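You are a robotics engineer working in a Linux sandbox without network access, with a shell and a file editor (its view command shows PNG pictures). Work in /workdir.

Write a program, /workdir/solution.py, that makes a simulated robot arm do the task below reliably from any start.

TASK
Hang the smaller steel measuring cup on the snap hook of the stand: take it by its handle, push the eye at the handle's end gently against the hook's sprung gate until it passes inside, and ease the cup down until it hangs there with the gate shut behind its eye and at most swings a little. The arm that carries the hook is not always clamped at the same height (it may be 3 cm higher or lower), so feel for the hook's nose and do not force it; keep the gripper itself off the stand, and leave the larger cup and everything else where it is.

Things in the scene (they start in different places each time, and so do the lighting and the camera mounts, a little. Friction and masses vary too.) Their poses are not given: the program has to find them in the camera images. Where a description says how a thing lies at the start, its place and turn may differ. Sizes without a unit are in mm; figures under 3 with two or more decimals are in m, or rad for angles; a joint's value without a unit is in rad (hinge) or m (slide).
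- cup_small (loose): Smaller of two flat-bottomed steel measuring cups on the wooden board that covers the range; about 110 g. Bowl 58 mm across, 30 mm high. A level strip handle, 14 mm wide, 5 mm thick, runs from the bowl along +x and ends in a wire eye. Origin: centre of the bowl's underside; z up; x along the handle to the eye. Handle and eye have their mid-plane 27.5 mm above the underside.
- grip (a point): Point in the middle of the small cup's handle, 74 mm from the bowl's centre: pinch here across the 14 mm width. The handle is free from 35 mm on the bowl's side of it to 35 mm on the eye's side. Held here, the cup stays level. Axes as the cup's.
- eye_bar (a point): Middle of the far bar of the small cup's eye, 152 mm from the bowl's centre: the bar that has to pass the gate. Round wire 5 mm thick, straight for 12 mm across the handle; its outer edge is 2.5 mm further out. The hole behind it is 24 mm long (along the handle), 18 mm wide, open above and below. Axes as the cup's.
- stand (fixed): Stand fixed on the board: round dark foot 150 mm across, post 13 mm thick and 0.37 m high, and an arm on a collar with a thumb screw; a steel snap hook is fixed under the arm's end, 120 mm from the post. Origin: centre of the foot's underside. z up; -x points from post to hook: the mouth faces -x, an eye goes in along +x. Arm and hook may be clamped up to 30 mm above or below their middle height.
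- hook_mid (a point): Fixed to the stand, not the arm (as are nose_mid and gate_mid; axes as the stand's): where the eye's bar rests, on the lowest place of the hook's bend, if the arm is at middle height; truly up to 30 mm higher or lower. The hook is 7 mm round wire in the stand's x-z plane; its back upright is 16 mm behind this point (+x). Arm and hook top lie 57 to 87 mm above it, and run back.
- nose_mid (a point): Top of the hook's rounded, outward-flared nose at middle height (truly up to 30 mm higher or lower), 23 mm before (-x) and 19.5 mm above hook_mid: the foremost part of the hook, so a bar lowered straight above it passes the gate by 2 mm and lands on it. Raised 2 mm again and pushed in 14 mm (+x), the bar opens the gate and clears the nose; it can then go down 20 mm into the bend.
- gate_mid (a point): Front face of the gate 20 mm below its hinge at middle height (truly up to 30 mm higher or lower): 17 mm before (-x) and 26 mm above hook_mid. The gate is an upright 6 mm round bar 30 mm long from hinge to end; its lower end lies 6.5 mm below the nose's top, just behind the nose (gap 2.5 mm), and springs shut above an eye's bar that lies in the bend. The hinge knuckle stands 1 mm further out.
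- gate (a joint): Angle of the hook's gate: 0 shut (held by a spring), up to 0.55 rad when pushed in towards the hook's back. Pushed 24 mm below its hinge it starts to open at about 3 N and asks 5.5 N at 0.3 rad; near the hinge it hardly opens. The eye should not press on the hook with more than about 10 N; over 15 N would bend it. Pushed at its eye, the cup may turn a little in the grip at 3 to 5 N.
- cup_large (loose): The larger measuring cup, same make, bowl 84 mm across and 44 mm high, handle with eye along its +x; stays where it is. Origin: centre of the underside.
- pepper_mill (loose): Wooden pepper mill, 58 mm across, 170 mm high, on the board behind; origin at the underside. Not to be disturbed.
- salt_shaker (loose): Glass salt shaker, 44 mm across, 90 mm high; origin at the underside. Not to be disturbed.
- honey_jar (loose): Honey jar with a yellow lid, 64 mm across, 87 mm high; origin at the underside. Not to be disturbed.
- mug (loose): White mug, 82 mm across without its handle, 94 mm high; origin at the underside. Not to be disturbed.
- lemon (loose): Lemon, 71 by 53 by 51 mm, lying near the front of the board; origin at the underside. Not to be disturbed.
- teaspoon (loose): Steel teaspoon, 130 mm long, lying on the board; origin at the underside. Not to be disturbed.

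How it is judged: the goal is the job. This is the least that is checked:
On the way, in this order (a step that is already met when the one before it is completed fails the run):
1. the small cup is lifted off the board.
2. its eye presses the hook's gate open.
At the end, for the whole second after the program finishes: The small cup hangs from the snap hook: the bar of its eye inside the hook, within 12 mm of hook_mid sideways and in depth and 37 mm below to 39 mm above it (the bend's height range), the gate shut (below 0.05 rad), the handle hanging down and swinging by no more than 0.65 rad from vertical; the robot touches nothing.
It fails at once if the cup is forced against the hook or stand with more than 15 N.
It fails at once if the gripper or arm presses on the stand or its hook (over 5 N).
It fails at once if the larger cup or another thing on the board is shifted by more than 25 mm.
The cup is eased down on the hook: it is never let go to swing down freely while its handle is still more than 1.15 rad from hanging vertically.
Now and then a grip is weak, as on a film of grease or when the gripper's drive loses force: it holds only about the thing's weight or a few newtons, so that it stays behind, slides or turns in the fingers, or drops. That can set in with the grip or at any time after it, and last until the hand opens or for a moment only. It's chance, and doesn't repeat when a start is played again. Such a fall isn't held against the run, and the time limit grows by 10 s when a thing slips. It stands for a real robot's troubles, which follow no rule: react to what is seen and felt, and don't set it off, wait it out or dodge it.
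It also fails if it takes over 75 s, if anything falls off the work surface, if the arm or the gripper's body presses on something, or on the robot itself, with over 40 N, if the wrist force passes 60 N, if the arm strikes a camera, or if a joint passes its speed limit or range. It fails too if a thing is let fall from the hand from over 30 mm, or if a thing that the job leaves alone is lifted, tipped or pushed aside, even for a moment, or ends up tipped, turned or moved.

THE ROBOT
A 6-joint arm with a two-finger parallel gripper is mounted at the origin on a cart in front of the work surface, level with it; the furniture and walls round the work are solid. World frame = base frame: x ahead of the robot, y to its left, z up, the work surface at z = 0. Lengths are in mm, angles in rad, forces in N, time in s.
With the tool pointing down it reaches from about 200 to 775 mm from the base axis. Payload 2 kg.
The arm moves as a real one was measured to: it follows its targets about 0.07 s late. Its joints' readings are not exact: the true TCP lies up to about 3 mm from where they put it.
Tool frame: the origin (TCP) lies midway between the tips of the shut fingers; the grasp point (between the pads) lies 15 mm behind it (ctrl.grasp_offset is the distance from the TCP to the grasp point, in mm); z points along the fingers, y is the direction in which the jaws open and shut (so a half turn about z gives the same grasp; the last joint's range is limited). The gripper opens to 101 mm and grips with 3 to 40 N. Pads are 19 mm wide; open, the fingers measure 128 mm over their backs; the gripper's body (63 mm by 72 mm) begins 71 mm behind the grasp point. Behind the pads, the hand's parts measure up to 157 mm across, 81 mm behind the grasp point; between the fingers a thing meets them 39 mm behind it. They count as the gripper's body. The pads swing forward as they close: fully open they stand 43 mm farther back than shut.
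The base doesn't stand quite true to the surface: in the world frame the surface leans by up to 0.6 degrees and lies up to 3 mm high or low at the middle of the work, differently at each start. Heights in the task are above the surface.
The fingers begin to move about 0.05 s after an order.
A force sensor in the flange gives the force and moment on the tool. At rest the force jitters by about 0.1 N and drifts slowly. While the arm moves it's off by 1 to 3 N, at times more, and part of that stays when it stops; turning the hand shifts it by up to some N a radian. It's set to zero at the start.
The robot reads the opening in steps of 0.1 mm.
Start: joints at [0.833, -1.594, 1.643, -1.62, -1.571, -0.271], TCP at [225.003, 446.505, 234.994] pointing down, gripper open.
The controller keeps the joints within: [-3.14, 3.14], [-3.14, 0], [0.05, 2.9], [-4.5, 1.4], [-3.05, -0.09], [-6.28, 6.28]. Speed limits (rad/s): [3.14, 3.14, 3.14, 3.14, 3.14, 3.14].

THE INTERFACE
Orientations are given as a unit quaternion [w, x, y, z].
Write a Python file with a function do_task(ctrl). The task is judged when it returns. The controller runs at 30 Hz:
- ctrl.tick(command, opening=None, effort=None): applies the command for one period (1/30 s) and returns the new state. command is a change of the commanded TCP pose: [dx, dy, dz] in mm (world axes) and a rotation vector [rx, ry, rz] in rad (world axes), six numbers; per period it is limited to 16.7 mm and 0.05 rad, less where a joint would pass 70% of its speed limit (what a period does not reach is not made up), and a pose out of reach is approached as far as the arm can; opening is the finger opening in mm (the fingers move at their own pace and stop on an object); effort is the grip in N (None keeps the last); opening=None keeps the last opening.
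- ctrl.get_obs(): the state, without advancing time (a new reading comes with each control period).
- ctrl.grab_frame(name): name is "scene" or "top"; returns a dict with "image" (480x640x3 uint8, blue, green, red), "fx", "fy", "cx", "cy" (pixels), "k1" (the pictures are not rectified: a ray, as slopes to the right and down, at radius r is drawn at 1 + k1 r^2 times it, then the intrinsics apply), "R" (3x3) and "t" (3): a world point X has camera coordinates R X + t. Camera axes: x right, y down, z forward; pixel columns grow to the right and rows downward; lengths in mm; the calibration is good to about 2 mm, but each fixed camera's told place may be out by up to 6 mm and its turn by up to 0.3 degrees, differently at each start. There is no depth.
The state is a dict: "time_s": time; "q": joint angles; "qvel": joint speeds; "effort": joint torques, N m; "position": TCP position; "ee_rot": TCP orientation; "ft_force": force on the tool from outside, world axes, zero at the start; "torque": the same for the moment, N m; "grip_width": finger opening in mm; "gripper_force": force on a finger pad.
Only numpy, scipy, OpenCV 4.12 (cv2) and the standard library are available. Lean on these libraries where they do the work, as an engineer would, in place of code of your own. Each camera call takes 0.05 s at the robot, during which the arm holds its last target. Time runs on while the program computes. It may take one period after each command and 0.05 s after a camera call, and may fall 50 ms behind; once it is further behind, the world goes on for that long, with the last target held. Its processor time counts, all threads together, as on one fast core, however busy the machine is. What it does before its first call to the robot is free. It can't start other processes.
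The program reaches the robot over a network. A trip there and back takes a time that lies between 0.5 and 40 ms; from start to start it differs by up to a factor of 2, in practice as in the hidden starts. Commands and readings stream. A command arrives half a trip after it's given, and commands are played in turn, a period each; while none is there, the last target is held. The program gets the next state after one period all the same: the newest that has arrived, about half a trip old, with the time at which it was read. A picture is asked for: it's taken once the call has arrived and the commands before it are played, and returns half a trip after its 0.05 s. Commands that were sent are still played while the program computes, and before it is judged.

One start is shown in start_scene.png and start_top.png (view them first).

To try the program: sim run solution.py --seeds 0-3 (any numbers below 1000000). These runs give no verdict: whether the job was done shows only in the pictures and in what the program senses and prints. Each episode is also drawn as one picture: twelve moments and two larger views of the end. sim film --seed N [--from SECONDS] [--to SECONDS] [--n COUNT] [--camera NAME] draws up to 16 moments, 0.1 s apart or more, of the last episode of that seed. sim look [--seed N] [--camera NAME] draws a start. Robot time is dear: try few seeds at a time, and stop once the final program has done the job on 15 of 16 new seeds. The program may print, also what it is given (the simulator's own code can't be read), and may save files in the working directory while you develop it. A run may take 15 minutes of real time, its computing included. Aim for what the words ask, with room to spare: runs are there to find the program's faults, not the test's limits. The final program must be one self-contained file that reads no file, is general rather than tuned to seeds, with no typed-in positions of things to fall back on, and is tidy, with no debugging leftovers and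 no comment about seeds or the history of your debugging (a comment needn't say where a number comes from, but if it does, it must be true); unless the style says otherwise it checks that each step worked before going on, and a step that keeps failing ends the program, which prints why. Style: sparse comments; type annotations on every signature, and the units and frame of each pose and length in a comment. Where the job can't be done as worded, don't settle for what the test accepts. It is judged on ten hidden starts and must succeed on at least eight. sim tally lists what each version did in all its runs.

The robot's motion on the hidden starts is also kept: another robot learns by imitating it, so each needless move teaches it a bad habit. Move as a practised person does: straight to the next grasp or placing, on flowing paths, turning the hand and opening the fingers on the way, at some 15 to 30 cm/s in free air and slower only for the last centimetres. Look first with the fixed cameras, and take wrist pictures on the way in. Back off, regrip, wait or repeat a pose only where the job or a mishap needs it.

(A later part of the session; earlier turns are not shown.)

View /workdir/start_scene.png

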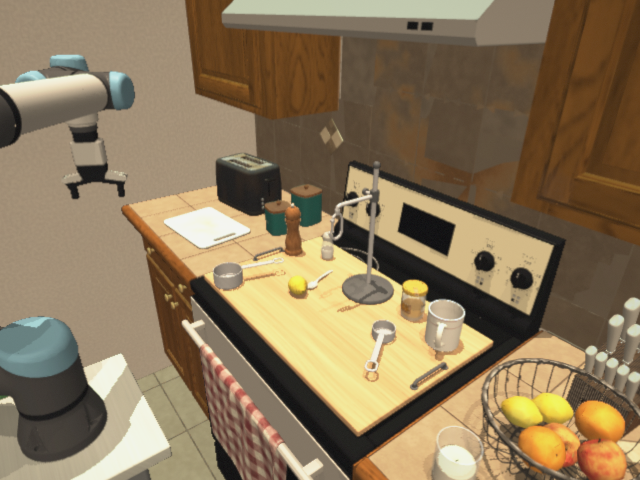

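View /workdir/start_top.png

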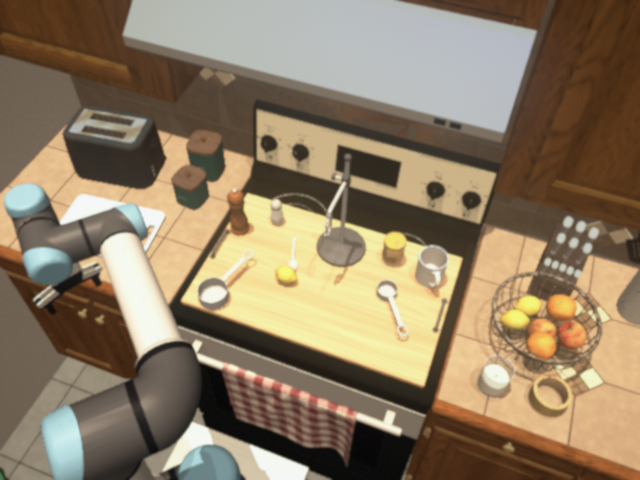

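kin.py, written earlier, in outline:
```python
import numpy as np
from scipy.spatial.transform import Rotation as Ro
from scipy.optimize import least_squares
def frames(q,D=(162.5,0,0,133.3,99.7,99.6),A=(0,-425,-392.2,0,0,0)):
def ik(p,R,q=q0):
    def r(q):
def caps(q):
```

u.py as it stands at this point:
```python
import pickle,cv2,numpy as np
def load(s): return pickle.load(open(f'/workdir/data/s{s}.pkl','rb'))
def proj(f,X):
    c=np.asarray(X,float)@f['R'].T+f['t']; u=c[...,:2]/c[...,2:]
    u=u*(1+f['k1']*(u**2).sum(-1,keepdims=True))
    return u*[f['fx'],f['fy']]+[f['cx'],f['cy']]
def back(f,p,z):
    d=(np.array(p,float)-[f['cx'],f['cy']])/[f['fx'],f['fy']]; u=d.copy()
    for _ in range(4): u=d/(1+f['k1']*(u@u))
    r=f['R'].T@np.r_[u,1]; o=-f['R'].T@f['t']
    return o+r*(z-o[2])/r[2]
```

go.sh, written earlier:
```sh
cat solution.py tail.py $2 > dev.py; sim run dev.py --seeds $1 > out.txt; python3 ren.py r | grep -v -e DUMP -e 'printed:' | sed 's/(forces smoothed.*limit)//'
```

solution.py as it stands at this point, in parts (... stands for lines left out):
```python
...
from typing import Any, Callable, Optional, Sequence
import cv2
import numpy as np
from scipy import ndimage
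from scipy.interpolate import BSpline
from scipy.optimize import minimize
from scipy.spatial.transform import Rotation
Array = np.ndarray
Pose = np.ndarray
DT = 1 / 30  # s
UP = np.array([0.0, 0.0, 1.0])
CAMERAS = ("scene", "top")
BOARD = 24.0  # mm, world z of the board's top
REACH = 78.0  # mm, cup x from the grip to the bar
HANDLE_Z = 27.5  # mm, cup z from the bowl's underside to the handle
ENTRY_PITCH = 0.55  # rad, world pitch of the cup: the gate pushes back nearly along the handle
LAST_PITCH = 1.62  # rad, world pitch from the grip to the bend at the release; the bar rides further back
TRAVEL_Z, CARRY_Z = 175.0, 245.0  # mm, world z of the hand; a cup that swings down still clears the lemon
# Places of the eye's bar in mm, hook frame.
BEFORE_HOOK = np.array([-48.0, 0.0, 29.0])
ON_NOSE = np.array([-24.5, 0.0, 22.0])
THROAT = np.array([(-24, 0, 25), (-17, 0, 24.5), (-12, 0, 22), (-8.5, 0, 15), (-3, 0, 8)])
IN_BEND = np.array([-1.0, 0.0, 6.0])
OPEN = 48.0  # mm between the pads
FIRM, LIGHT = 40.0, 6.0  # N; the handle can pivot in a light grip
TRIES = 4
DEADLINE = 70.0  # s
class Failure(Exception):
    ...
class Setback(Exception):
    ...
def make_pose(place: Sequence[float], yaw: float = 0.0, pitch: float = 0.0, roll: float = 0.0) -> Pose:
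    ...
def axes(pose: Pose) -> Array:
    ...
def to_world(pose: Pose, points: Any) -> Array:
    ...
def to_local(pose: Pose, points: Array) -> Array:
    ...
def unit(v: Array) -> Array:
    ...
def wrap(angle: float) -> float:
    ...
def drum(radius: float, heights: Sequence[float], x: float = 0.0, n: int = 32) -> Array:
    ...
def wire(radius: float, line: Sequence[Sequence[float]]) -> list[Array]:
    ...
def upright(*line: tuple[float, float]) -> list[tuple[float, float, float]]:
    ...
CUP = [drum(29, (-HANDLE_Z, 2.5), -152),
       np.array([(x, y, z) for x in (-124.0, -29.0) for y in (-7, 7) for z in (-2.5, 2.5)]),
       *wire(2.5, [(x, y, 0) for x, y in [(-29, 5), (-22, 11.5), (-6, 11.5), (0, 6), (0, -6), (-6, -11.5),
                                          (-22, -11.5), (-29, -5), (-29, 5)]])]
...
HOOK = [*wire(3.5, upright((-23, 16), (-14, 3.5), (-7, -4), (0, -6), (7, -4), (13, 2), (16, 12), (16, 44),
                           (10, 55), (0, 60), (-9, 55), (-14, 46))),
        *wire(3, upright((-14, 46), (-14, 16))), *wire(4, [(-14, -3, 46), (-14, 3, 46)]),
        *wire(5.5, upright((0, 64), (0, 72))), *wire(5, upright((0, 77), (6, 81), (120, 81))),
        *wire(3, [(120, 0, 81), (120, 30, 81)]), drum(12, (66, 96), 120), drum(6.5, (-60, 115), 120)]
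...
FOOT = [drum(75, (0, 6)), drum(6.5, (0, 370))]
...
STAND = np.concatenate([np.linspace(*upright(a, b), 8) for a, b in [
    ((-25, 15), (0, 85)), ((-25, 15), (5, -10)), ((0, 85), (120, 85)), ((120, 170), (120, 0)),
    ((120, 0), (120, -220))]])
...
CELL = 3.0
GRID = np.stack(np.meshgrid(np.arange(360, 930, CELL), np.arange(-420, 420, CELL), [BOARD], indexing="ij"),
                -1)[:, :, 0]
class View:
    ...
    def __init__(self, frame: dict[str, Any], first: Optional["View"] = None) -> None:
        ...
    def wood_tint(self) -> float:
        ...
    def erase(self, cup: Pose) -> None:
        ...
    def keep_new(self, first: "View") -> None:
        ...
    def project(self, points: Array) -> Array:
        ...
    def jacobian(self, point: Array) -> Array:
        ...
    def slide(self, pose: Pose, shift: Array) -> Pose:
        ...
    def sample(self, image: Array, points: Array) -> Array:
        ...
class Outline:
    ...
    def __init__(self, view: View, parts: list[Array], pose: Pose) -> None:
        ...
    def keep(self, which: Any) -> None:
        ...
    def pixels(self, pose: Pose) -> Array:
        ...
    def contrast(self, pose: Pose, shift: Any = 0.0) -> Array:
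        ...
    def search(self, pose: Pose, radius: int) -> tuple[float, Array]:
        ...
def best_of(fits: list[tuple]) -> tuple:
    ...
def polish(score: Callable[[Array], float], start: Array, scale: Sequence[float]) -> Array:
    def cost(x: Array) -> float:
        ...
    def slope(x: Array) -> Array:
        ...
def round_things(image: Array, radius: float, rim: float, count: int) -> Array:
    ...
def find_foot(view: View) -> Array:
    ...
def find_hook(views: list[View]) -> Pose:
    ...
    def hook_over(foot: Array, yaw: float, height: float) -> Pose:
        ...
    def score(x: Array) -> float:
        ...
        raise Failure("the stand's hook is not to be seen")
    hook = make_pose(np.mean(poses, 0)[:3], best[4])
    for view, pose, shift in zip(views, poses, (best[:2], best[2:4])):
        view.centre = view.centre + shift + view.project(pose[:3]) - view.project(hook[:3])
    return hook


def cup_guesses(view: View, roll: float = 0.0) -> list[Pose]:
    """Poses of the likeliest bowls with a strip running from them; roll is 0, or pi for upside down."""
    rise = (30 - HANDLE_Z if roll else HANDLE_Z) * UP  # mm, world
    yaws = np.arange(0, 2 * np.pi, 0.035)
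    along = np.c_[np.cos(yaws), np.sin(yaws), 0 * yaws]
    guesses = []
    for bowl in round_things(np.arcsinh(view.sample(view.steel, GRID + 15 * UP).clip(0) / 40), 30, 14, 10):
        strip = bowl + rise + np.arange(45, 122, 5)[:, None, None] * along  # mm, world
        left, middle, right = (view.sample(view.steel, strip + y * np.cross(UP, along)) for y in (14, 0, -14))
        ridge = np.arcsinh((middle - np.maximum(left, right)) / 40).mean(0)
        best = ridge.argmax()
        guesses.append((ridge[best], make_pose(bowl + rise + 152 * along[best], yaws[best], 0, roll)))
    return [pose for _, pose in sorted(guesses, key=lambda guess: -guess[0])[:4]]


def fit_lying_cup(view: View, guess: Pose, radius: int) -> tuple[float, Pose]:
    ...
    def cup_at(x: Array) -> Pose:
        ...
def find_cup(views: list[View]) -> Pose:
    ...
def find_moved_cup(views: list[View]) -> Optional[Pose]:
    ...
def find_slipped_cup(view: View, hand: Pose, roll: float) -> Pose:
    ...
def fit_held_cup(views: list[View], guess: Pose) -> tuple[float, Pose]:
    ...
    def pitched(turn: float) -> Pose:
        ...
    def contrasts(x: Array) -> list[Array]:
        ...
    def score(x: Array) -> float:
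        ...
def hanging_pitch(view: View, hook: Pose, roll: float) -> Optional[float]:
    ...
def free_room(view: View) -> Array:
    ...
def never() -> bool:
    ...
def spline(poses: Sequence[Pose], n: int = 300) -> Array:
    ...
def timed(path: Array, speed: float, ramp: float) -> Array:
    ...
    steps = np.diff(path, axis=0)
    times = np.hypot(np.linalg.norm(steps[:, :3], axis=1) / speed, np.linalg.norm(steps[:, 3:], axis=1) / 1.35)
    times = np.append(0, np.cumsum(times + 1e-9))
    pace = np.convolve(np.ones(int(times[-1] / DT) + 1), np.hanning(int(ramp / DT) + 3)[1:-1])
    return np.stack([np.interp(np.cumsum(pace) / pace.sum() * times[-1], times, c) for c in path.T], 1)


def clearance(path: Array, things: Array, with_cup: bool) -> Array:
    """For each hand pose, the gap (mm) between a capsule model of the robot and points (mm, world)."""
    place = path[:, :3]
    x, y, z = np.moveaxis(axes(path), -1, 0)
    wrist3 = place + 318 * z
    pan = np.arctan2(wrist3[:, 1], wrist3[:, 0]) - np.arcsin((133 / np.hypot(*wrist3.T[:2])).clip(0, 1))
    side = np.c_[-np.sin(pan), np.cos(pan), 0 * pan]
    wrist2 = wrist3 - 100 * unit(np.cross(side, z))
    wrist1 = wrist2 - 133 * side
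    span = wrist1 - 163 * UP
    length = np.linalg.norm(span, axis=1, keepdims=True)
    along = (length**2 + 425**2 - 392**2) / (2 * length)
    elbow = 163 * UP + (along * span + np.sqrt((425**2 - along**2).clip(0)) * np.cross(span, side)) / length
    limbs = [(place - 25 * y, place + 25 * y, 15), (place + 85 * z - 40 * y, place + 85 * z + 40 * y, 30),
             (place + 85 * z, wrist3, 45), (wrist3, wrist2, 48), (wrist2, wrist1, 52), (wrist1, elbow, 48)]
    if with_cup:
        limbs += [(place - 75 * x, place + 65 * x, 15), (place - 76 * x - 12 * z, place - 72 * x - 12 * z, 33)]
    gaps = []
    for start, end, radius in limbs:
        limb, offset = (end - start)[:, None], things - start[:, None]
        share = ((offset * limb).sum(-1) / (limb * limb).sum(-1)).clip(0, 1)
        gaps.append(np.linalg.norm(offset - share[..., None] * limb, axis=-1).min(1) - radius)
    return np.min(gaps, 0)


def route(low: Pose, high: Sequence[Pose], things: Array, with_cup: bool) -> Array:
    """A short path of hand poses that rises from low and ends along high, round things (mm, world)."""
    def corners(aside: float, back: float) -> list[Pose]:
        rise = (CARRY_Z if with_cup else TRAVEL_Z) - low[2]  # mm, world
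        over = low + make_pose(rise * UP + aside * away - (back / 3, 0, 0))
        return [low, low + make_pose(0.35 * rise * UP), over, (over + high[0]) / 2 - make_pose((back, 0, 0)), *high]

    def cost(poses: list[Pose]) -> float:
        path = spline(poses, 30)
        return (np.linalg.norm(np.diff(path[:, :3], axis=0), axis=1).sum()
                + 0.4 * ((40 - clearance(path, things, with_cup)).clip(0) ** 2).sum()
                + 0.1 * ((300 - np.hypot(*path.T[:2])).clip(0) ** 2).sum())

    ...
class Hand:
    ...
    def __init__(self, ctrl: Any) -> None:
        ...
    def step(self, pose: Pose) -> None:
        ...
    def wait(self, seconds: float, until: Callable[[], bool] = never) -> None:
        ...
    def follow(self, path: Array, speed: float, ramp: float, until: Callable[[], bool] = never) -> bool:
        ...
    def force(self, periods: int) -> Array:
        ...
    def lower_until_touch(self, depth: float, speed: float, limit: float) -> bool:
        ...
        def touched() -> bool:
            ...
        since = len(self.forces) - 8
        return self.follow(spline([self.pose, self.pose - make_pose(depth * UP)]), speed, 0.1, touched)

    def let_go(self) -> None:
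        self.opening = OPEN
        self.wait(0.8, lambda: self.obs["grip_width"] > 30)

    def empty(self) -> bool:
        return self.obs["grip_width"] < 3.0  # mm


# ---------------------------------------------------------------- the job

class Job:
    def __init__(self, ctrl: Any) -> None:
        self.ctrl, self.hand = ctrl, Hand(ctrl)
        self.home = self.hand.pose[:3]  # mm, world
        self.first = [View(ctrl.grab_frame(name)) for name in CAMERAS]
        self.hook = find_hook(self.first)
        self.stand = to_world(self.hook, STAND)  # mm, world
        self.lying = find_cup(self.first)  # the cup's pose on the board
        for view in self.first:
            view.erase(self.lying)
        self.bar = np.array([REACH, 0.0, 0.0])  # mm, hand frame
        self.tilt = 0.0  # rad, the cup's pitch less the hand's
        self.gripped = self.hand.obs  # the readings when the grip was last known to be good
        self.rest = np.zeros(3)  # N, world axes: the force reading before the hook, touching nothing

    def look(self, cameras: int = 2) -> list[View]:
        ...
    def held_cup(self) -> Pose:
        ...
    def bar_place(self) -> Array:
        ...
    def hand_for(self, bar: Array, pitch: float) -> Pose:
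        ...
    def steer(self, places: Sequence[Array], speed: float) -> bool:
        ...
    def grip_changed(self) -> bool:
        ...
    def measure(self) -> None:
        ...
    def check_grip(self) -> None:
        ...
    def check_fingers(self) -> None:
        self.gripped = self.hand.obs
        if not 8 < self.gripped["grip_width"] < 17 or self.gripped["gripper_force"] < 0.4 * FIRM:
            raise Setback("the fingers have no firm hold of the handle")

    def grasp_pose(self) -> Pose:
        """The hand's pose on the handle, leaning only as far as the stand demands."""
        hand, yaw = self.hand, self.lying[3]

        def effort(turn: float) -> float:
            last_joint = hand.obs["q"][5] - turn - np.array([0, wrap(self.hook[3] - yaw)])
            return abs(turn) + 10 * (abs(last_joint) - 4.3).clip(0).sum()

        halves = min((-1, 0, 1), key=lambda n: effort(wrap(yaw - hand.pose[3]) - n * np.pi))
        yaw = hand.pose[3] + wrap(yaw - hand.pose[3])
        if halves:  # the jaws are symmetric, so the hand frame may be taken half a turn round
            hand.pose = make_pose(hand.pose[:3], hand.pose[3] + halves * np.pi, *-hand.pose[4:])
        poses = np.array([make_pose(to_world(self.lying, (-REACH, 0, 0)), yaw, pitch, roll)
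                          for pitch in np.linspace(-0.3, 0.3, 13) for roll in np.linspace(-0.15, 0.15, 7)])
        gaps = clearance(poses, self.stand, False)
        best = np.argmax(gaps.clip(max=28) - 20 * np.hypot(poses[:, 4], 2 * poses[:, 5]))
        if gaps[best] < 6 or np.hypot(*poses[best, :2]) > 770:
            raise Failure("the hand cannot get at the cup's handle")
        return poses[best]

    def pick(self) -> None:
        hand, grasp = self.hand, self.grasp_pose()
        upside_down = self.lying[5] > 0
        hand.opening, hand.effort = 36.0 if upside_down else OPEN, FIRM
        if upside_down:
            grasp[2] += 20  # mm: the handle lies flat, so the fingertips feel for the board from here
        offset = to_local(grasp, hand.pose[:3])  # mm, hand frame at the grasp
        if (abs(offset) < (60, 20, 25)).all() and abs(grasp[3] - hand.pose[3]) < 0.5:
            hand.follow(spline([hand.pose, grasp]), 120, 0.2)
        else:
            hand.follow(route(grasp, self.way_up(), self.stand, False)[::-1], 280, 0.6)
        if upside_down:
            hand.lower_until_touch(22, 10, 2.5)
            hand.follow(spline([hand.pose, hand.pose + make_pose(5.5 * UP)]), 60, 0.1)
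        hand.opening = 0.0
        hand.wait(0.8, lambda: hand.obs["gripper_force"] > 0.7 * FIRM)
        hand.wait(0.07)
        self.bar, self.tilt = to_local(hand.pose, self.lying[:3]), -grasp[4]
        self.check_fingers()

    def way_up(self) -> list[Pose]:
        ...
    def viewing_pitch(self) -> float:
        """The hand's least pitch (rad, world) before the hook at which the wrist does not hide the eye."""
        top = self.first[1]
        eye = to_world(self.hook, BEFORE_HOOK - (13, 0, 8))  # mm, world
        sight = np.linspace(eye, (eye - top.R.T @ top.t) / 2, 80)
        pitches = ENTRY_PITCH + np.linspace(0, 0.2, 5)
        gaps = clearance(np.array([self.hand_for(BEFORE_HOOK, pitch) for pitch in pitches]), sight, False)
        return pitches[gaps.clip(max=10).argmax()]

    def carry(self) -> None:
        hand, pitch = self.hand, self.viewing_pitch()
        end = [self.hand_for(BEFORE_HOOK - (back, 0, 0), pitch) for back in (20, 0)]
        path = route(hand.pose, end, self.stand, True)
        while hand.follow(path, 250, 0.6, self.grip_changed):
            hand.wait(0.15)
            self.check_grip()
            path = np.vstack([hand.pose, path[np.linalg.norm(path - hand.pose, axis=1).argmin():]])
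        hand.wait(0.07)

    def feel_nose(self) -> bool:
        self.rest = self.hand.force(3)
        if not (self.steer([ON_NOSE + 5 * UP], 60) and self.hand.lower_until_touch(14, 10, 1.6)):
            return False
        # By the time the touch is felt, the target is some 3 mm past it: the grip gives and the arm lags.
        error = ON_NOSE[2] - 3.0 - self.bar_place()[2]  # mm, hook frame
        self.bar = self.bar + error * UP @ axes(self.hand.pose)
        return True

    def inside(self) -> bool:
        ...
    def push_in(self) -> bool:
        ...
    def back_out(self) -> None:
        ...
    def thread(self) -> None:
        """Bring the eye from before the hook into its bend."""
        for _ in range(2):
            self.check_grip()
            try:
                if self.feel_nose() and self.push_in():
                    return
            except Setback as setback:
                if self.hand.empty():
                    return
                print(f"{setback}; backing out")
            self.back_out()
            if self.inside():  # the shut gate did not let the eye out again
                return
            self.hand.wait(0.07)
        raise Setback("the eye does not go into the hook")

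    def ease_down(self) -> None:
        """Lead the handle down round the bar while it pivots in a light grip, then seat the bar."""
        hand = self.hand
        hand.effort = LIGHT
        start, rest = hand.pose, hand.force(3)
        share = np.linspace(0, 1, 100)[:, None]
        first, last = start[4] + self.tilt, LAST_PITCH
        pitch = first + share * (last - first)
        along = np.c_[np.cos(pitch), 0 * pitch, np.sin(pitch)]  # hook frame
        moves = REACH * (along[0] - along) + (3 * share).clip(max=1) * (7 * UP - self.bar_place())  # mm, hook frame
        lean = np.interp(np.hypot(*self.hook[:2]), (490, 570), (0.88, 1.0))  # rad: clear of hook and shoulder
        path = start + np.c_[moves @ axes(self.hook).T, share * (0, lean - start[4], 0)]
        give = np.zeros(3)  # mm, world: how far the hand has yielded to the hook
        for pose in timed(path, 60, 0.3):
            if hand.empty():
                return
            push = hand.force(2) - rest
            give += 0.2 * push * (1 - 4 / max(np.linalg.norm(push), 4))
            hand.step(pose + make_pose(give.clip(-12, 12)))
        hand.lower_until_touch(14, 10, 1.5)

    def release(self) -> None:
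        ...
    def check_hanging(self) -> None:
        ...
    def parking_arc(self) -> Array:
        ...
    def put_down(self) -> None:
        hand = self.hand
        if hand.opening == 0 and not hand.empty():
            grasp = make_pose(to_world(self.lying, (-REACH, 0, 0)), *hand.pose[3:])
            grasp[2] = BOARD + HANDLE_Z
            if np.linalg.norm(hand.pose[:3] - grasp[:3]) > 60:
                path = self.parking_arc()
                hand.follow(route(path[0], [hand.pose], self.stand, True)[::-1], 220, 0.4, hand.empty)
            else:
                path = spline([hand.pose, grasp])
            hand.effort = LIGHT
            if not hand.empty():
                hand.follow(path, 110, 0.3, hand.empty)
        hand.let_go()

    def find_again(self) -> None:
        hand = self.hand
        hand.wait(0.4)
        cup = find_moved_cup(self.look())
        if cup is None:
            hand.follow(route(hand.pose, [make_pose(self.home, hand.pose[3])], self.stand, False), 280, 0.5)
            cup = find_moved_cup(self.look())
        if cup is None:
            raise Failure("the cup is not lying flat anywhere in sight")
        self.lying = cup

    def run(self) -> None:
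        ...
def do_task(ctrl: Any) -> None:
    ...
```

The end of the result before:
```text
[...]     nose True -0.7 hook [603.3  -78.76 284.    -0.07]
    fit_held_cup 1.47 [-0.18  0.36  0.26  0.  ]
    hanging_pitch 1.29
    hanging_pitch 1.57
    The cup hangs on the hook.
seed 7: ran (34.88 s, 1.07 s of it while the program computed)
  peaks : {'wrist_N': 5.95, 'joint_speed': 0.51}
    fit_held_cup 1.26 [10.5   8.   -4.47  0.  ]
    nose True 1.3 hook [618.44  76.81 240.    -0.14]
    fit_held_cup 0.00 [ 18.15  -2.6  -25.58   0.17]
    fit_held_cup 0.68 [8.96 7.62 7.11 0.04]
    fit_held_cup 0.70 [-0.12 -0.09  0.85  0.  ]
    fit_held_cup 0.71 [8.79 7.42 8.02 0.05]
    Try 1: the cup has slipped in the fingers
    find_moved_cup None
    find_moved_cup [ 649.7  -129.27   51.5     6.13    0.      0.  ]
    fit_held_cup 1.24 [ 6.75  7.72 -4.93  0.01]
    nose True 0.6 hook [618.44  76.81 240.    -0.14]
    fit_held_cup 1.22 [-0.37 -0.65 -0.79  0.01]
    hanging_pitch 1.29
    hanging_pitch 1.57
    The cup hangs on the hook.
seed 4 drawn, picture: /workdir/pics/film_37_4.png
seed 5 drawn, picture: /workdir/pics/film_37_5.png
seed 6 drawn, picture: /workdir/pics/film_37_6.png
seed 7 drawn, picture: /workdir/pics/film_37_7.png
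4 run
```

```bash
cd /workdir; cat > ph.py <<'E'
import pickle,sys,itertools,numpy as np
for s in sys.argv[1:]:
    L,F=pickle.load(open(f'data/r{s}.pkl','rb')); print(s,end=': ')
    for k,g in itertools.groupby(L,lambda l:l[0]):
        g=list(g); print('%s %.1f (w%.1f f%.0f)'%(k,g[0][3]['time_s'],g[-1][3]['grip_width'],g[-1][3]['gripper_force']),end=', ')
    print()
E
python3 ph.py 4 5 6 7; sim film --seed 5 --from 4.5 --to 17 --n 16; sim film --seed 7 --from 10 --to 21 --n 16; sim tally
```

```text
4: pick 0.4 (w12.1 f36), carry 3.1 (w13.9 f2), put_down 6.2 (w30.5 f0), find_again 9.6 (w48.0 f0), pick 10.3 (w12.1 f36), carry 11.0 (w12.1 f36), feel_nose 13.2 (w12.1 f36), push_in 14.8 (w12.1 f36), ease_down 16.8 (w13.7 f7), release 19.1 (w48.0 f0), check_hanging 20.5 (w48.0 f0), 
5: pick 0.4 (w11.9 f37), carry 3.5 (w13.1 f15), put_down 4.0 (w31.3 f0), find_again 4.5 (w48.0 f0), pick 5.2 (w11.9 f37), carry 5.9 (w13.9 f2), put_down 8.2 (w31.6 f0), find_again 11.1 (w48.0 f0), pick 14.3 (w11.9 f37), carry 17.0 (w11.9 f36), feel_nose 19.9 (w11.9 f37), push_in 21.4 (w11.9 f36), ease_down 23.5 (w13.7 f7), release 26.1 (w48.0 f0), check_hanging 27.5 (w48.0 f0), 
6: pick 0.4 (w11.9 f37), carry 4.5 (w11.9 f37), feel_nose 7.0 (w13.9 f1), back_out 9.1 (w13.9 f1), thread 10.7 (w13.9 f1), put_down 11.2 (w31.6 f0), find_again 14.7 (w48.0 f0), pick 15.4 (w11.9 f37), carry 16.1 (w11.9 f37), feel_nose 18.5 (w11.9 f37), push_in 19.8 (w11.9 f37), ease_down 21.8 (w13.6 f8), release 23.9 (w48.0 f0), check_hanging 25.2 (w48.0 f0), 
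7: pick 0.4 (w11.8 f37), carry 4.3 (w11.8 f36), feel_nose 7.8 (w11.8 f37), push_in 9.2 (w13.9 f1), thread 11.3 (w13.9 f1), put_down 11.7 (w31.6 f0), find_again 15.9 (w48.0 f0), pick 20.2 (w11.8 f37), carry 23.9 (w11.8 f36), feel_nose 26.4 (w11.8 f37), push_in 27.8 (w11.8 f36), ease_down 29.7 (w13.6 f7), release 32.1 (w48.0 f0), check_hanging 33.4 (w48.0 f0), 
picture: /workdir/pics/part_0_5.png
picture: /workdir/pics/part_1_7.png
version 1, grab.py: 16 runs, on seeds 0-15; peak wrist force 0 N, highest fall 0 mm, largest shift of a thing to be left alone 2 mm
version 2, probe.py: 1 runs, on seeds 6; peak wrist force 12 N, highest fall 0 mm, largest shift of a thing to be left alone 1 mm
version 3, dev.py: 4 runs, on seeds 0-3; peak wrist force 2 N, highest fall 0 mm, largest shift of a thing to be left alone 3 mm
version 4, dev.py: 4 runs, on seeds 0-3; peak wrist force 5 N, highest fall 1 mm, largest shift of a thing to be left alone 3 mm
version 5, dev.py: 8 runs, on seeds 4-11; peak wrist force 6 N, highest fall 0 mm, largest shift of a thing to be left alone 2 mm
version 6, dev.py: 4 runs, on seeds 4-7; peak wrist force 7 N, highest fall 2 mm, largest shift of a thing to be left alone 2 mm
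The program as it stands hasn't run.
```

View /workdir/pics/part_0_5.png

View /workdir/pics/part_1_7.png

```bash
cd /workdir; python3 - <<'E'
import pickle
L,F=pickle.load(open('data/r5.pkl','rb'))
print([(l[3]['time_s'],round(l[3]['grip_width'],1),round(l[3]['gripper_force'],1),round(l[3]['position'][2])) for l in L if 3.35<l[3]['time_s']<4.5])
E
sh go.sh 8-11 fault.py; python3 ph.py 8 9 10 11
```

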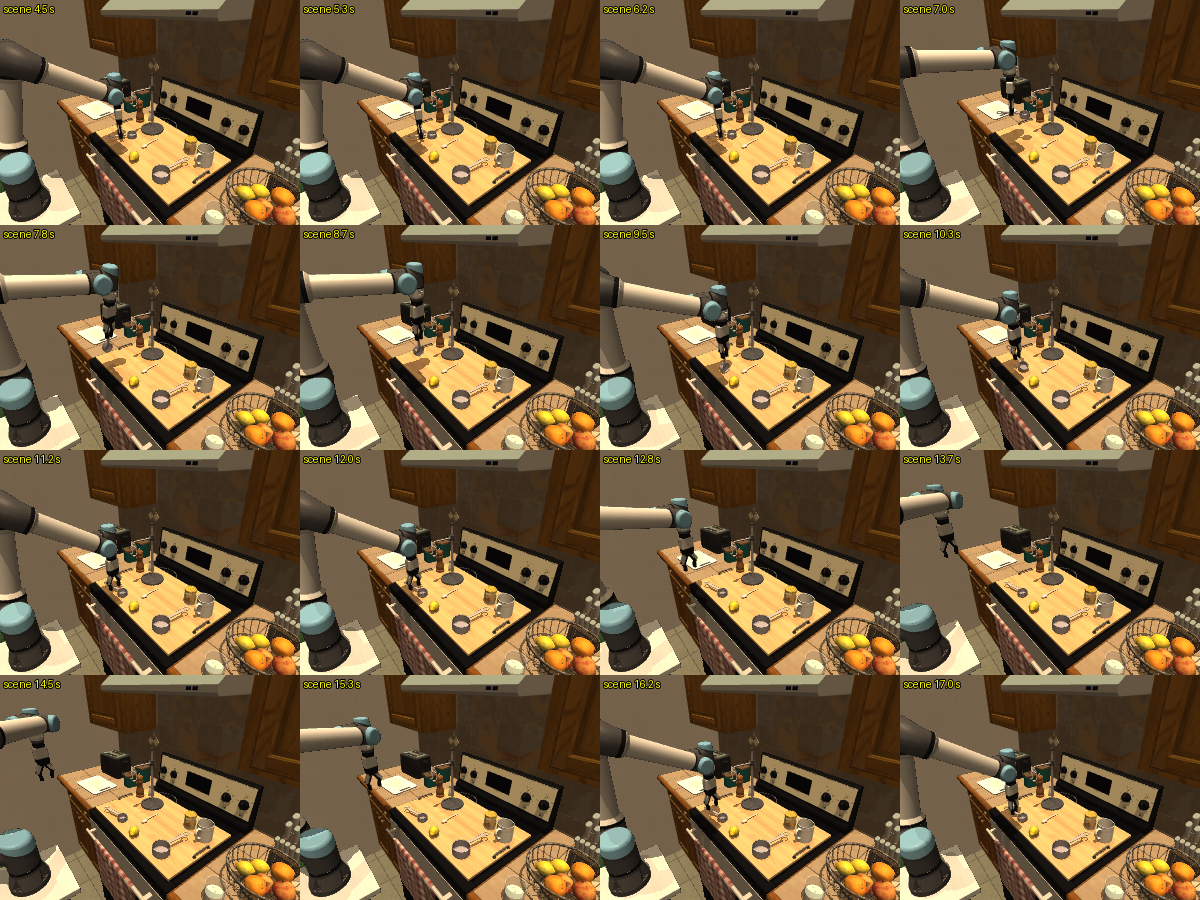

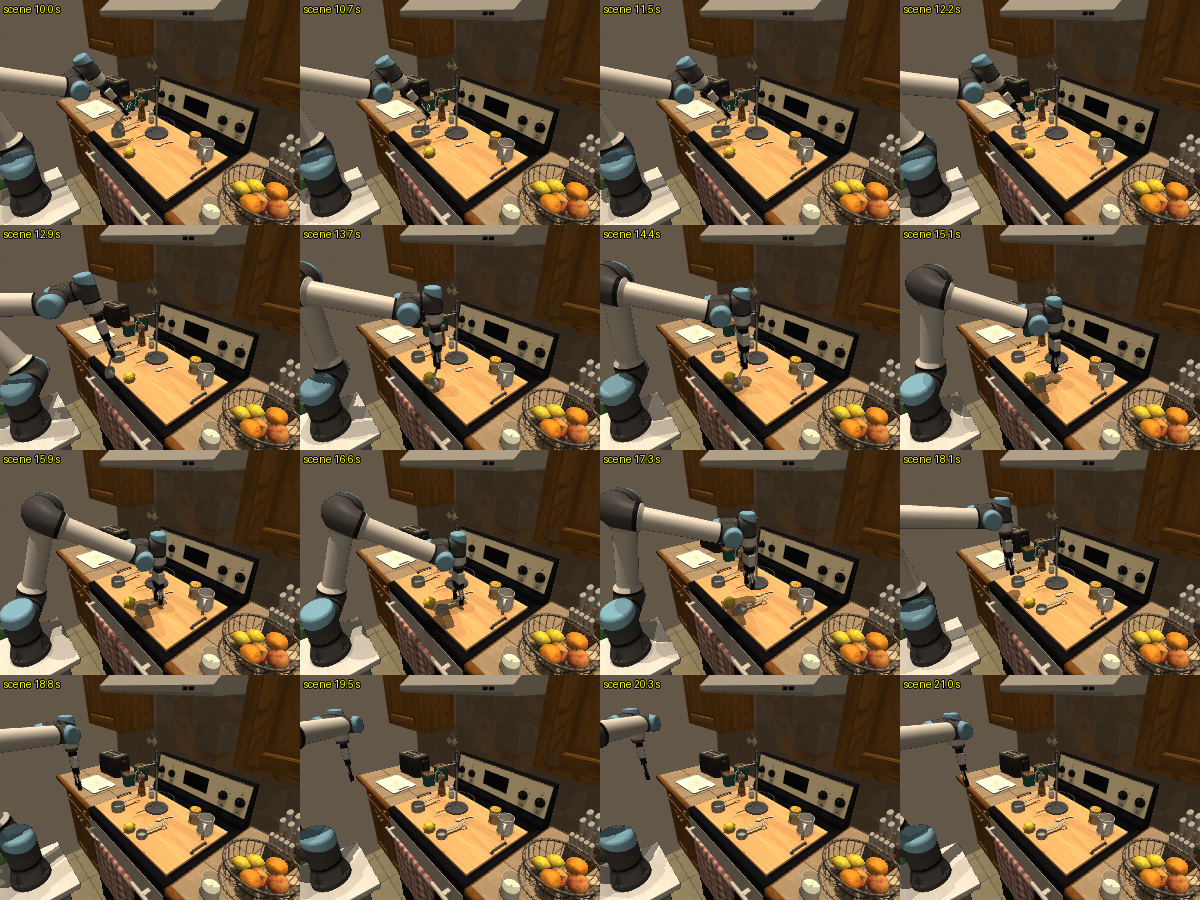

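```text
[(3.3833, 17.6, 0.0, 36), (3.4167, 13.6, 7.5, 36), (3.45, 11.9, 36.7, 37), (3.4833, 11.9, 36.7, 37), (3.5167, 11.9, 36.7, 37), (3.55, 11.9, 36.7, 37), (3.5833, 11.9, 36.5, 37), (3.6167, 13.0, 19.2, 37), (3.65, 13.1, 16.9, 37), (3.6833, 13.1, 15.4, 37), (3.7167, 13.1, 15.0, 37), (3.75, 13.1, 14.9, 37), (4.0, 13.7, 5.6, 37), (4.0333, 13.7, 5.6, 37), (4.0667, 13.7, 5.6, 37), (4.1, 13.7, 5.6, 37), (4.1333, 13.7, 5.6, 37), (4.1667, 13.7, 5.6, 37), (4.2, 13.7, 5.7, 37), (4.2333, 13.7, 5.7, 37), (4.2667, 13.7, 5.8, 37), (4.3, 13.7, 5.8, 37), (4.3333, 13.7, 5.8, 37), (4.3667, 14.9, 0.0, 37), (4.4, 18.6, 0.0, 37), (4.4333, 22.9, 0.0, 36), (4.4667, 27.1, 0.0, 36)]
seed 8: ran (23.83 s, 0.76 s of it while the program computed)
  peaks : {'wrist_N': 5.68, 'joint_speed': 0.5}
    fit_held_cup 0.28 [-8.94 -1.22  2.76  0.06]
    fit_held_cup 1.36 [ 26.65  18.45 -14.96   0.04]
    Try 1: the cup has slipped in the fingers
    find_moved_cup [640.47 -46.82  51.5    0.45   0.     0.  ]
    fit_held_cup 1.99 [ 5.99  1.56 -5.62 -0.  ]
    nose True 1.0 hook [619.76 -57.61 274.     0.14]
    fit_held_cup 1.54 [-0.24 -0.05 -1.21 -0.02]
    hanging_pitch 1.36
    hanging_pitch 1.5
    The cup hangs on the hook.
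seed 9: ran (15.26 s, 0.24 s of it while the program computed)
  peaks : {'wrist_N': 5.61, 'joint_speed': 0.48}
    fit_held_cup 1.55 [ 3.19  6.04 -4.7  -0.03]
    nose True 0.3 hook [659.06  54.25 266.     0.13]
    fit_held_cup 1.33 [ 0.26  0.72 -0.53  0.01]
    hanging_pitch 1.43
    hanging_pitch 1.43
    The cup hangs on the hook.
seed 10: ran (19.03 s, 0.73 s of it while the program computed)
  peaks : {'wrist_N': 5.56, 'joint_speed': 0.48}
    fit_held_cup 0.04 [-11.2    1.05  27.57  -0.07]
    fit_held_cup 0.54 [-8.74  0.82  0.1  -0.06]
    Try 1: the cup's eye is not to be seen beyond the fingers
    find_moved_cup [604.83 130.34  51.5    5.74   0.     0.  ]
    fit_held_cup 1.43 [ 5.56 10.49 -1.14  0.03]
    nose True 1.0 hook [668.42 -12.48 256.    -0.18]
    fit_held_cup 1.30 [-1.33 -1.73  0.44  0.01]
    hanging_pitch 1.29
    hanging_pitch 1.57
    The cup hangs on the hook.
seed 11: ran (19.44 s, 0.62 s of it while the program computed)
  peaks : {'wrist_N': 4.91, 'joint_speed': 0.52}
    fit_held_cup 1.50 [-13.55  -7.22  -0.18  -0.01]
    Try 1: the fingers have no firm hold of the handle
    find_moved_cup [556.29  70.7   51.5    5.22   0.     0.  ]
    fit_held_cup 1.52 [-11.62  -5.26  -1.49   0.  ]
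    Try 2: the fingers have no firm hold of the handle
    find_moved_cup [544.85  65.82  51.5    5.23   0.     0.  ]
    fit_held_cup 1.55 [-4.81 -4.09 -1.11 -0.01]
    nose True 2.6 hook [518.58  24.24 232.    -0.23]
    fit_held_cup 1.43 [-1.02 -1.28 -0.26  0.  ]
    hanging_pitch 1.36
    hanging_pitch 1.5
    The cup hangs on the hook.
seed 8 drawn, picture: /workdir/pics/film_41_8.png
seed 9 drawn, picture: /workdir/pics/film_41_9.png
seed 10 drawn, picture: /workdir/pics/film_41_10.png
seed 11 drawn, picture: /workdir/pics/film_41_11.png
4 run

8: pick 0.4 (w11.8 f37), carry 3.1 (w13.9 f1), put_down 6.4 (w31.6 f0), find_again 10.0 (w48.0 f0), pick 10.7 (w11.8 f37), carry 13.4 (w11.8 f37), feel_nose 15.6 (w11.8 f37), push_in 16.9 (w11.8 f37), ease_down 18.9 (w13.6 f9), release 21.0 (w48.0 f0), check_hanging 22.4 (w48.0 f0), 
9: pick 0.4 (w11.9 f37), carry 4.2 (w11.9 f37), feel_nose 6.9 (w11.9 f37), push_in 8.3 (w11.9 f37), ease_down 10.3 (w14.3 f1), release 12.4 (w48.0 f0), check_hanging 13.8 (w48.0 f0), 
10: pick 0.4 (w12.1 f37), carry 3.3 (w32.0 f0), put_down 5.0 (w33.5 f0), find_again 5.7 (w48.0 f0), pick 6.4 (w12.1 f37), carry 8.3 (w12.1 f37), feel_nose 10.7 (w12.1 f37), push_in 12.2 (w12.1 f35), ease_down 14.1 (w13.6 f8), release 16.2 (w48.0 f0), check_hanging 17.6 (w48.0 f0), 
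11: pick 0.4 (w11.5 f37), carry 3.4 (w20.0 f0), put_down 3.7 (w30.2 f0), find_again 4.2 (w48.0 f0), pick 4.9 (w11.5 f37), carry 5.7 (w13.6 f6), put_down 6.0 (w30.2 f0), find_again 6.6 (w48.0 f0), pick 7.3 (w11.5 f37), carry 8.1 (w11.5 f37), feel_nose 10.5 (w11.5 f37), push_in 12.3 (w11.5 f37), ease_down 14.3 (w13.4 f9), release 16.7 (w48.0 f0), check_hanging 18.0 (w48.0 f0),
```

```bash
cd /workdir; sim film --seed 10 --from 15.9 --to 17.4 --n 16; sim film --seed 8 --from 6.4 --to 14 --n 16; python3 - <<'E'
import cv2,numpy as np,pickle,glob
from solution import *
np.set_printoptions(precision=2,suppress=True)
a=cv2.imread(glob.glob('pics/part_*_10.png')[0]); t=[a[225*i+85:225*i+155,300*j+125:300*j+185] for i in range(4) for j in range(4)]
A=cv2.resize(np.vstack([np.hstack(t[:8]),np.hstack(t[8:])]),None,fx=4,fy=4,interpolation=cv2.INTER_CUBIC)
a=cv2.imread(glob.glob('pics/part_*_8.png')[0]); t=[a[225*i+65:225*i+175,300*j+110:300*j+190] for i in range(4) for j in range(4)]
cv2.imwrite('a.png',np.vstack([A,cv2.resize(np.vstack([np.hstack(t[:8]),np.hstack(t[8:])]),None,fx=3,fy=3,interpolation=cv2.INTER_CUBIC)]))
for s in range(4,12):
    L,F=pickle.load(open(f'data/r{s}.pkl','rb')); V=[View(f[2]) for f in F[:2]]; h=find_hook(V); V[0].erase(find_cup(V))
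    r=[]
    for f in (F[2],F[-1]):
        v=View(f[2],V[0]); v.keep_new(V[0]); r.append(max((Outline(v,CUP,p).search(p,3)[0]) for p in [make_pose(h[:3],h[3],q) for q in np.pi/2+np.arange(-.7,.71,.07)]))
    print(s,np.array(r))
    if s==8:
        for f in F[2::2]: print(f[0],f[3],f[4])
E
```

View /workdir/a.png

```text
picture: /workdir/pics/part_2_10.png
picture: /workdir/pics/part_3_8.png
4 [0.04 0.83]
5 [0.06 0.92]
6 [0.03 1.05]
7 [0.02 0.91]
8 [0.2  0.72]
measure [572.2  -64.09 303.     0.14   0.65   0.  ] [510.68 -72.48 255.8    0.14   0.65   0.  ]
find_again [644.26  96.26  69.04   0.14   0.96   0.  ] [597.    75.    51.5    0.14   0.     0.  ]
measure [572.2  -64.09 303.     0.14   0.45   0.  ] [502.61 -73.58 269.07   0.14   0.65   0.  ]
measure [618.77 -57.74 280.     0.14   0.45   0.  ] [543.19 -68.79 250.74   0.14   0.65   0.  ]
check_hanging [617.13 -57.97 275.34   0.14   0.32   0.  ] [539.39 -69.3  255.04   0.14   0.55   0.  ]
9 [0.05 0.81]
10 [0.01 1.24]
11 [0.11 1.42]
```

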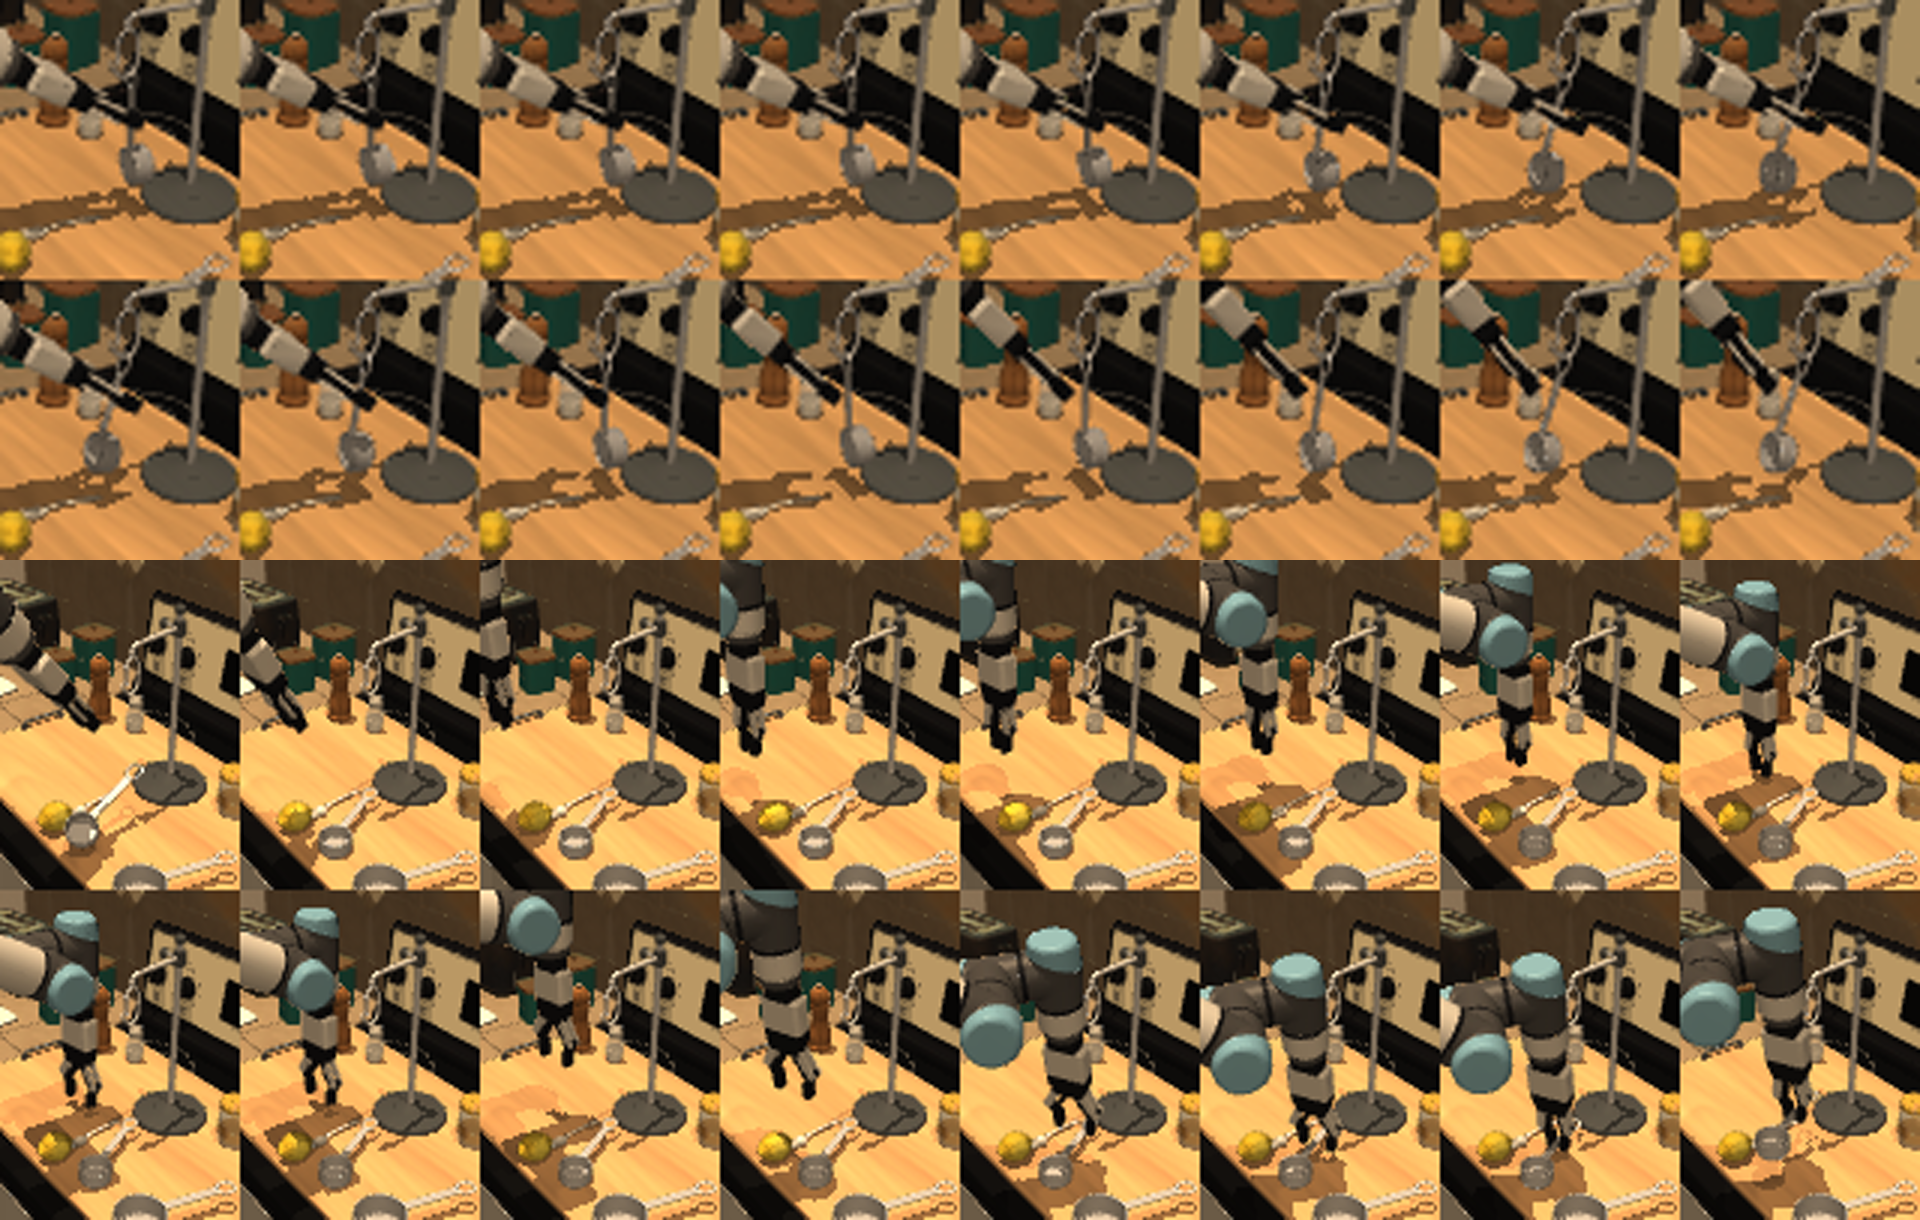

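```bash
cd /workdir; python3 - <<'E'
s=open('solution.py').read()
def rep(a,b,n=1):
    global s
    assert s.count(a)==n,(a,s.count(a))
    s=s.replace(a,b)
rep("LAST_PITCH = 1.62  # rad, world pitch from the grip to the bend at the release; the bar rides further back","HANG_PITCH = 1.44  # rad, world pitch of the freely hanging cup")
rep("start[4] + self.tilt, LAST_PITCH","start[4] + self.tilt, np.pi - HANG_PITCH if self.lying[5] else HANG_PITCH")
rep('''def cup_guesses(''','''def find_mill(views: list[View]) -> Array:
    """Points (mm, world) round the pepper mill, the one loose thing as tall as the cup is carried."""
    column = np.ones(GRID.shape[:2])
    for view in views:
        blue, green, red = cv2.split(view.image)
        brown = ((green < 0.76 * red) & (blue < 0.6 * red) & (red > 50)).astype(np.float32)
        column *= np.mean([view.sample(brown, GRID + z * UP) for z in range(20, 150, 30)], axis=0)
    place = GRID[np.unravel_index(ndimage.gaussian_filter(column, 5).argmax(), column.shape)]
    return place + drum(29, (80, 125, 170), n=6)


def cup_guesses(''')
rep("self.stand = to_world(self.hook, STAND)  #","self.things = np.vstack([to_world(self.hook, STAND), find_mill(self.first)])  #")
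s=s.replace("self.stand, False)","self.things)").replace("sight, False)","sight)")
rep("end, self.stand, True)","end, self.things, self.tilt)")
rep("[hand.pose], self.stand, True)","[hand.pose], self.things, self.tilt)")
rep("with_cup: bool) -> Array:","tilt: Optional[float] = None) -> Array:",2)
rep('''and points (mm, world)."""
    place''','''and points (mm, world).

    tilt is the pitch (rad, hand frame) of the cup if one is held.
    """
    place''')
rep('''    if with_cup:
''','''    if tilt is not None:
        x, z = np.cos(tilt) * x + np.sin(tilt) * z, np.cos(tilt) * z - np.sin(tilt) * x
''')
rep("(CARRY_Z if with_cup else TRAVEL_Z)","(TRAVEL_Z if tilt is None else CARRY_Z)")
rep("things, with_cup)","things, tilt)")
rep('''        # By the time the touch is felt, the target is some 3 mm past it: the grip gives and the arm lags.
        error = ON_NOSE[2] - 3.0 - self.bar_place()[2]  # mm, hook frame
        self.bar = self.bar + error * UP @ axes(self.hand.pose)
        return True''','''        # By the time the touch is felt, the target is some 3.5 mm past it: the grip gives and the arm lags.
        error = np.clip(ON_NOSE[2] - 3.5 - self.bar_place()[2], -4, 4)  # mm, hook frame
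        self.bar = self.bar + error * UP @ axes(self.hand.pose)
        return True''')
rep("if self.feel_nose() and self.push_in():","if self.feel_nose() and self.hand.firm() and self.push_in():")
rep('''        if not 8 < self.gripped["grip_width"] < 17 or self.gripped["gripper_force"] < 0.4 * FIRM:''','''        if not self.hand.firm():''')
rep('''    def empty(self)''','''    def firm(self) -> bool:
        return 8 < self.obs["grip_width"] < 17 and self.obs["gripper_force"] > 0.5 * FIRM  # mm; N

    def empty(self)''')
rep('''        if cup is None:
            hand.follow(route(hand.pose, [make_pose(self.home, hand.pose[3])], self.things), 280, 0.5)
            cup = find_moved_cup(self.look())
''','''        for stretch in np.array_split(route(hand.pose, [make_pose(self.home, hand.pose[3])], self.things), 2):
            if cup is None:  # the arm may be hiding it
                hand.follow(stretch, 280, 0.4)
                cup = find_moved_cup(self.look())
''')
rep('''            grasp = make_pose(to_world(self.lying, (-REACH, 0, 0)), *hand.pose[3:])
            grasp[2] = BOARD + HANDLE_Z
            if np.linalg.norm(hand.pose[:3] - grasp[:3]) > 60:''','''            if np.linalg.norm(hand.pose[:3] - self.grasp[:3]) > 60:  # mm, world''')
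rep("path = spline([hand.pose, grasp])","path = spline([hand.pose, self.grasp])")
rep("self.bar, self.tilt = to_local(hand.pose, self.lying[:3]), -grasp[4]","self.grasp, self.bar, self.tilt = hand.pose, to_local(hand.pose, self.lying[:3]), -grasp[4]")
rep("        self.bar = np.array([REACH","        self.grasp = self.hand.pose  # the hand's pose where it last took the cup\n        self.bar = np.array([REACH")
open('solution.py','w').write(s)
E
cat > t7.py <<'E'
from solution import *
import kin
from u import load
np.set_printoptions(precision=2,suppress=True,linewidth=160)
print([tuple(find_mill([View(load(s)[c][0]) for c in CAMERAS]).mean(0)[:2].astype(int).tolist()) for s in range(16)])
class C:
    grasp_offset=15.
    def __init__(s): s.P=[]
    def get_obs(s): return dict(position=np.array([225,446.5,235.]),ee_rot=np.array([0,.85147,.5244,0]),ft_force=np.zeros(3),q=kin.q0,grip_width=12,gripper_force=37)
    def tick(s,c,o,e): s.P.append(c); return s.get_obs()
rng=np.random.default_rng(0); out=[]
for i in range(250):
    yaw=rng.uniform(-.27,.27); foot=np.array([rng.uniform(615,795),rng.uniform(-120,135),rng.uniform(224,284)])
    J=Job.__new__(Job); J.hand=Hand(C()); J.hook=make_pose(foot-120*np.array([np.cos(yaw),np.sin(yaw),0]),yaw)
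    mill=np.array([rng.uniform(690,800),rng.uniform(230,290),24])
    J.things=np.vstack([to_world(J.hook,STAND),mill+drum(29,(80,125,170),n=6)])
    g=make_pose((rng.uniform(470,600),rng.choice([-1,1])*rng.uniform(95,310),51.5),rng.uniform(0,6.28)); J.lying=make_pose(to_world(g,(78,0,0)),g[3])
    ends=to_world(g,[(-74,0,0),(0,0,0),(70,0,0)])
    if np.hypot(*(ends-foot).T[:2]).min()<110 or np.hypot(*(ends-mill).T[:2]).min()<70: continue
    P=[]; st=J.hand.step; J.hand.step=lambda p:(P.append(p),st(p))
    try: J.pick()
    except Failure: print('unreachable',g[:4],J.hook[:4]); continue
    n=len(P); J.carry(); P=np.array(P); c=np.array(J.hand.ctrl.P)
    a,b=clearance(P[:n],J.things),clearance(P[n:],J.things,J.tilt)
    out.append((a[-1],a.min(),b[0],b.min(),b[-1],np.linalg.norm(c[:,:3],axis=1).max(),np.linalg.norm(c[:,3:],axis=1).max()*100,len(P)/30,P[n:,0].min()-min(P[n,0],P[-1,0])))
    if min(a.min(),b.min())<15: print(np.array(out[-1]),P[n-1],J.hook[:4])
print(len(out));print(np.percentile(out,[0,5,50,100],axis=0))
E
python3 t7.py
```

```text
[(741, 273), (714, 288), (750, 240), (711, 255), (750, 282), (741, 267), (729, 267), (768, 261), (780, 258), (648, 258), (744, 279), (693, 252), (747, 255), (768, 285), (693, 264), (735, 303)]
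Traceback (most recent call last):
  File "/workdir/t7.py", line 23, in <module>
    n=len(P); J.carry(); P=np.array(P); c=np.array(J.hand.ctrl.P)
              ~~~~~~~^^
  File "/workdir/solution.py", line 655, in carry
    hand, pitch = self.hand, self.viewing_pitch()
                             ~~~~~~~~~~~~~~~~~~^^
  File "/workdir/solution.py", line 647, in viewing_pitch
    top = self.first[1]
          ^^^^^^^^^^
AttributeError: 'Job' object has no attribute 'first'
```

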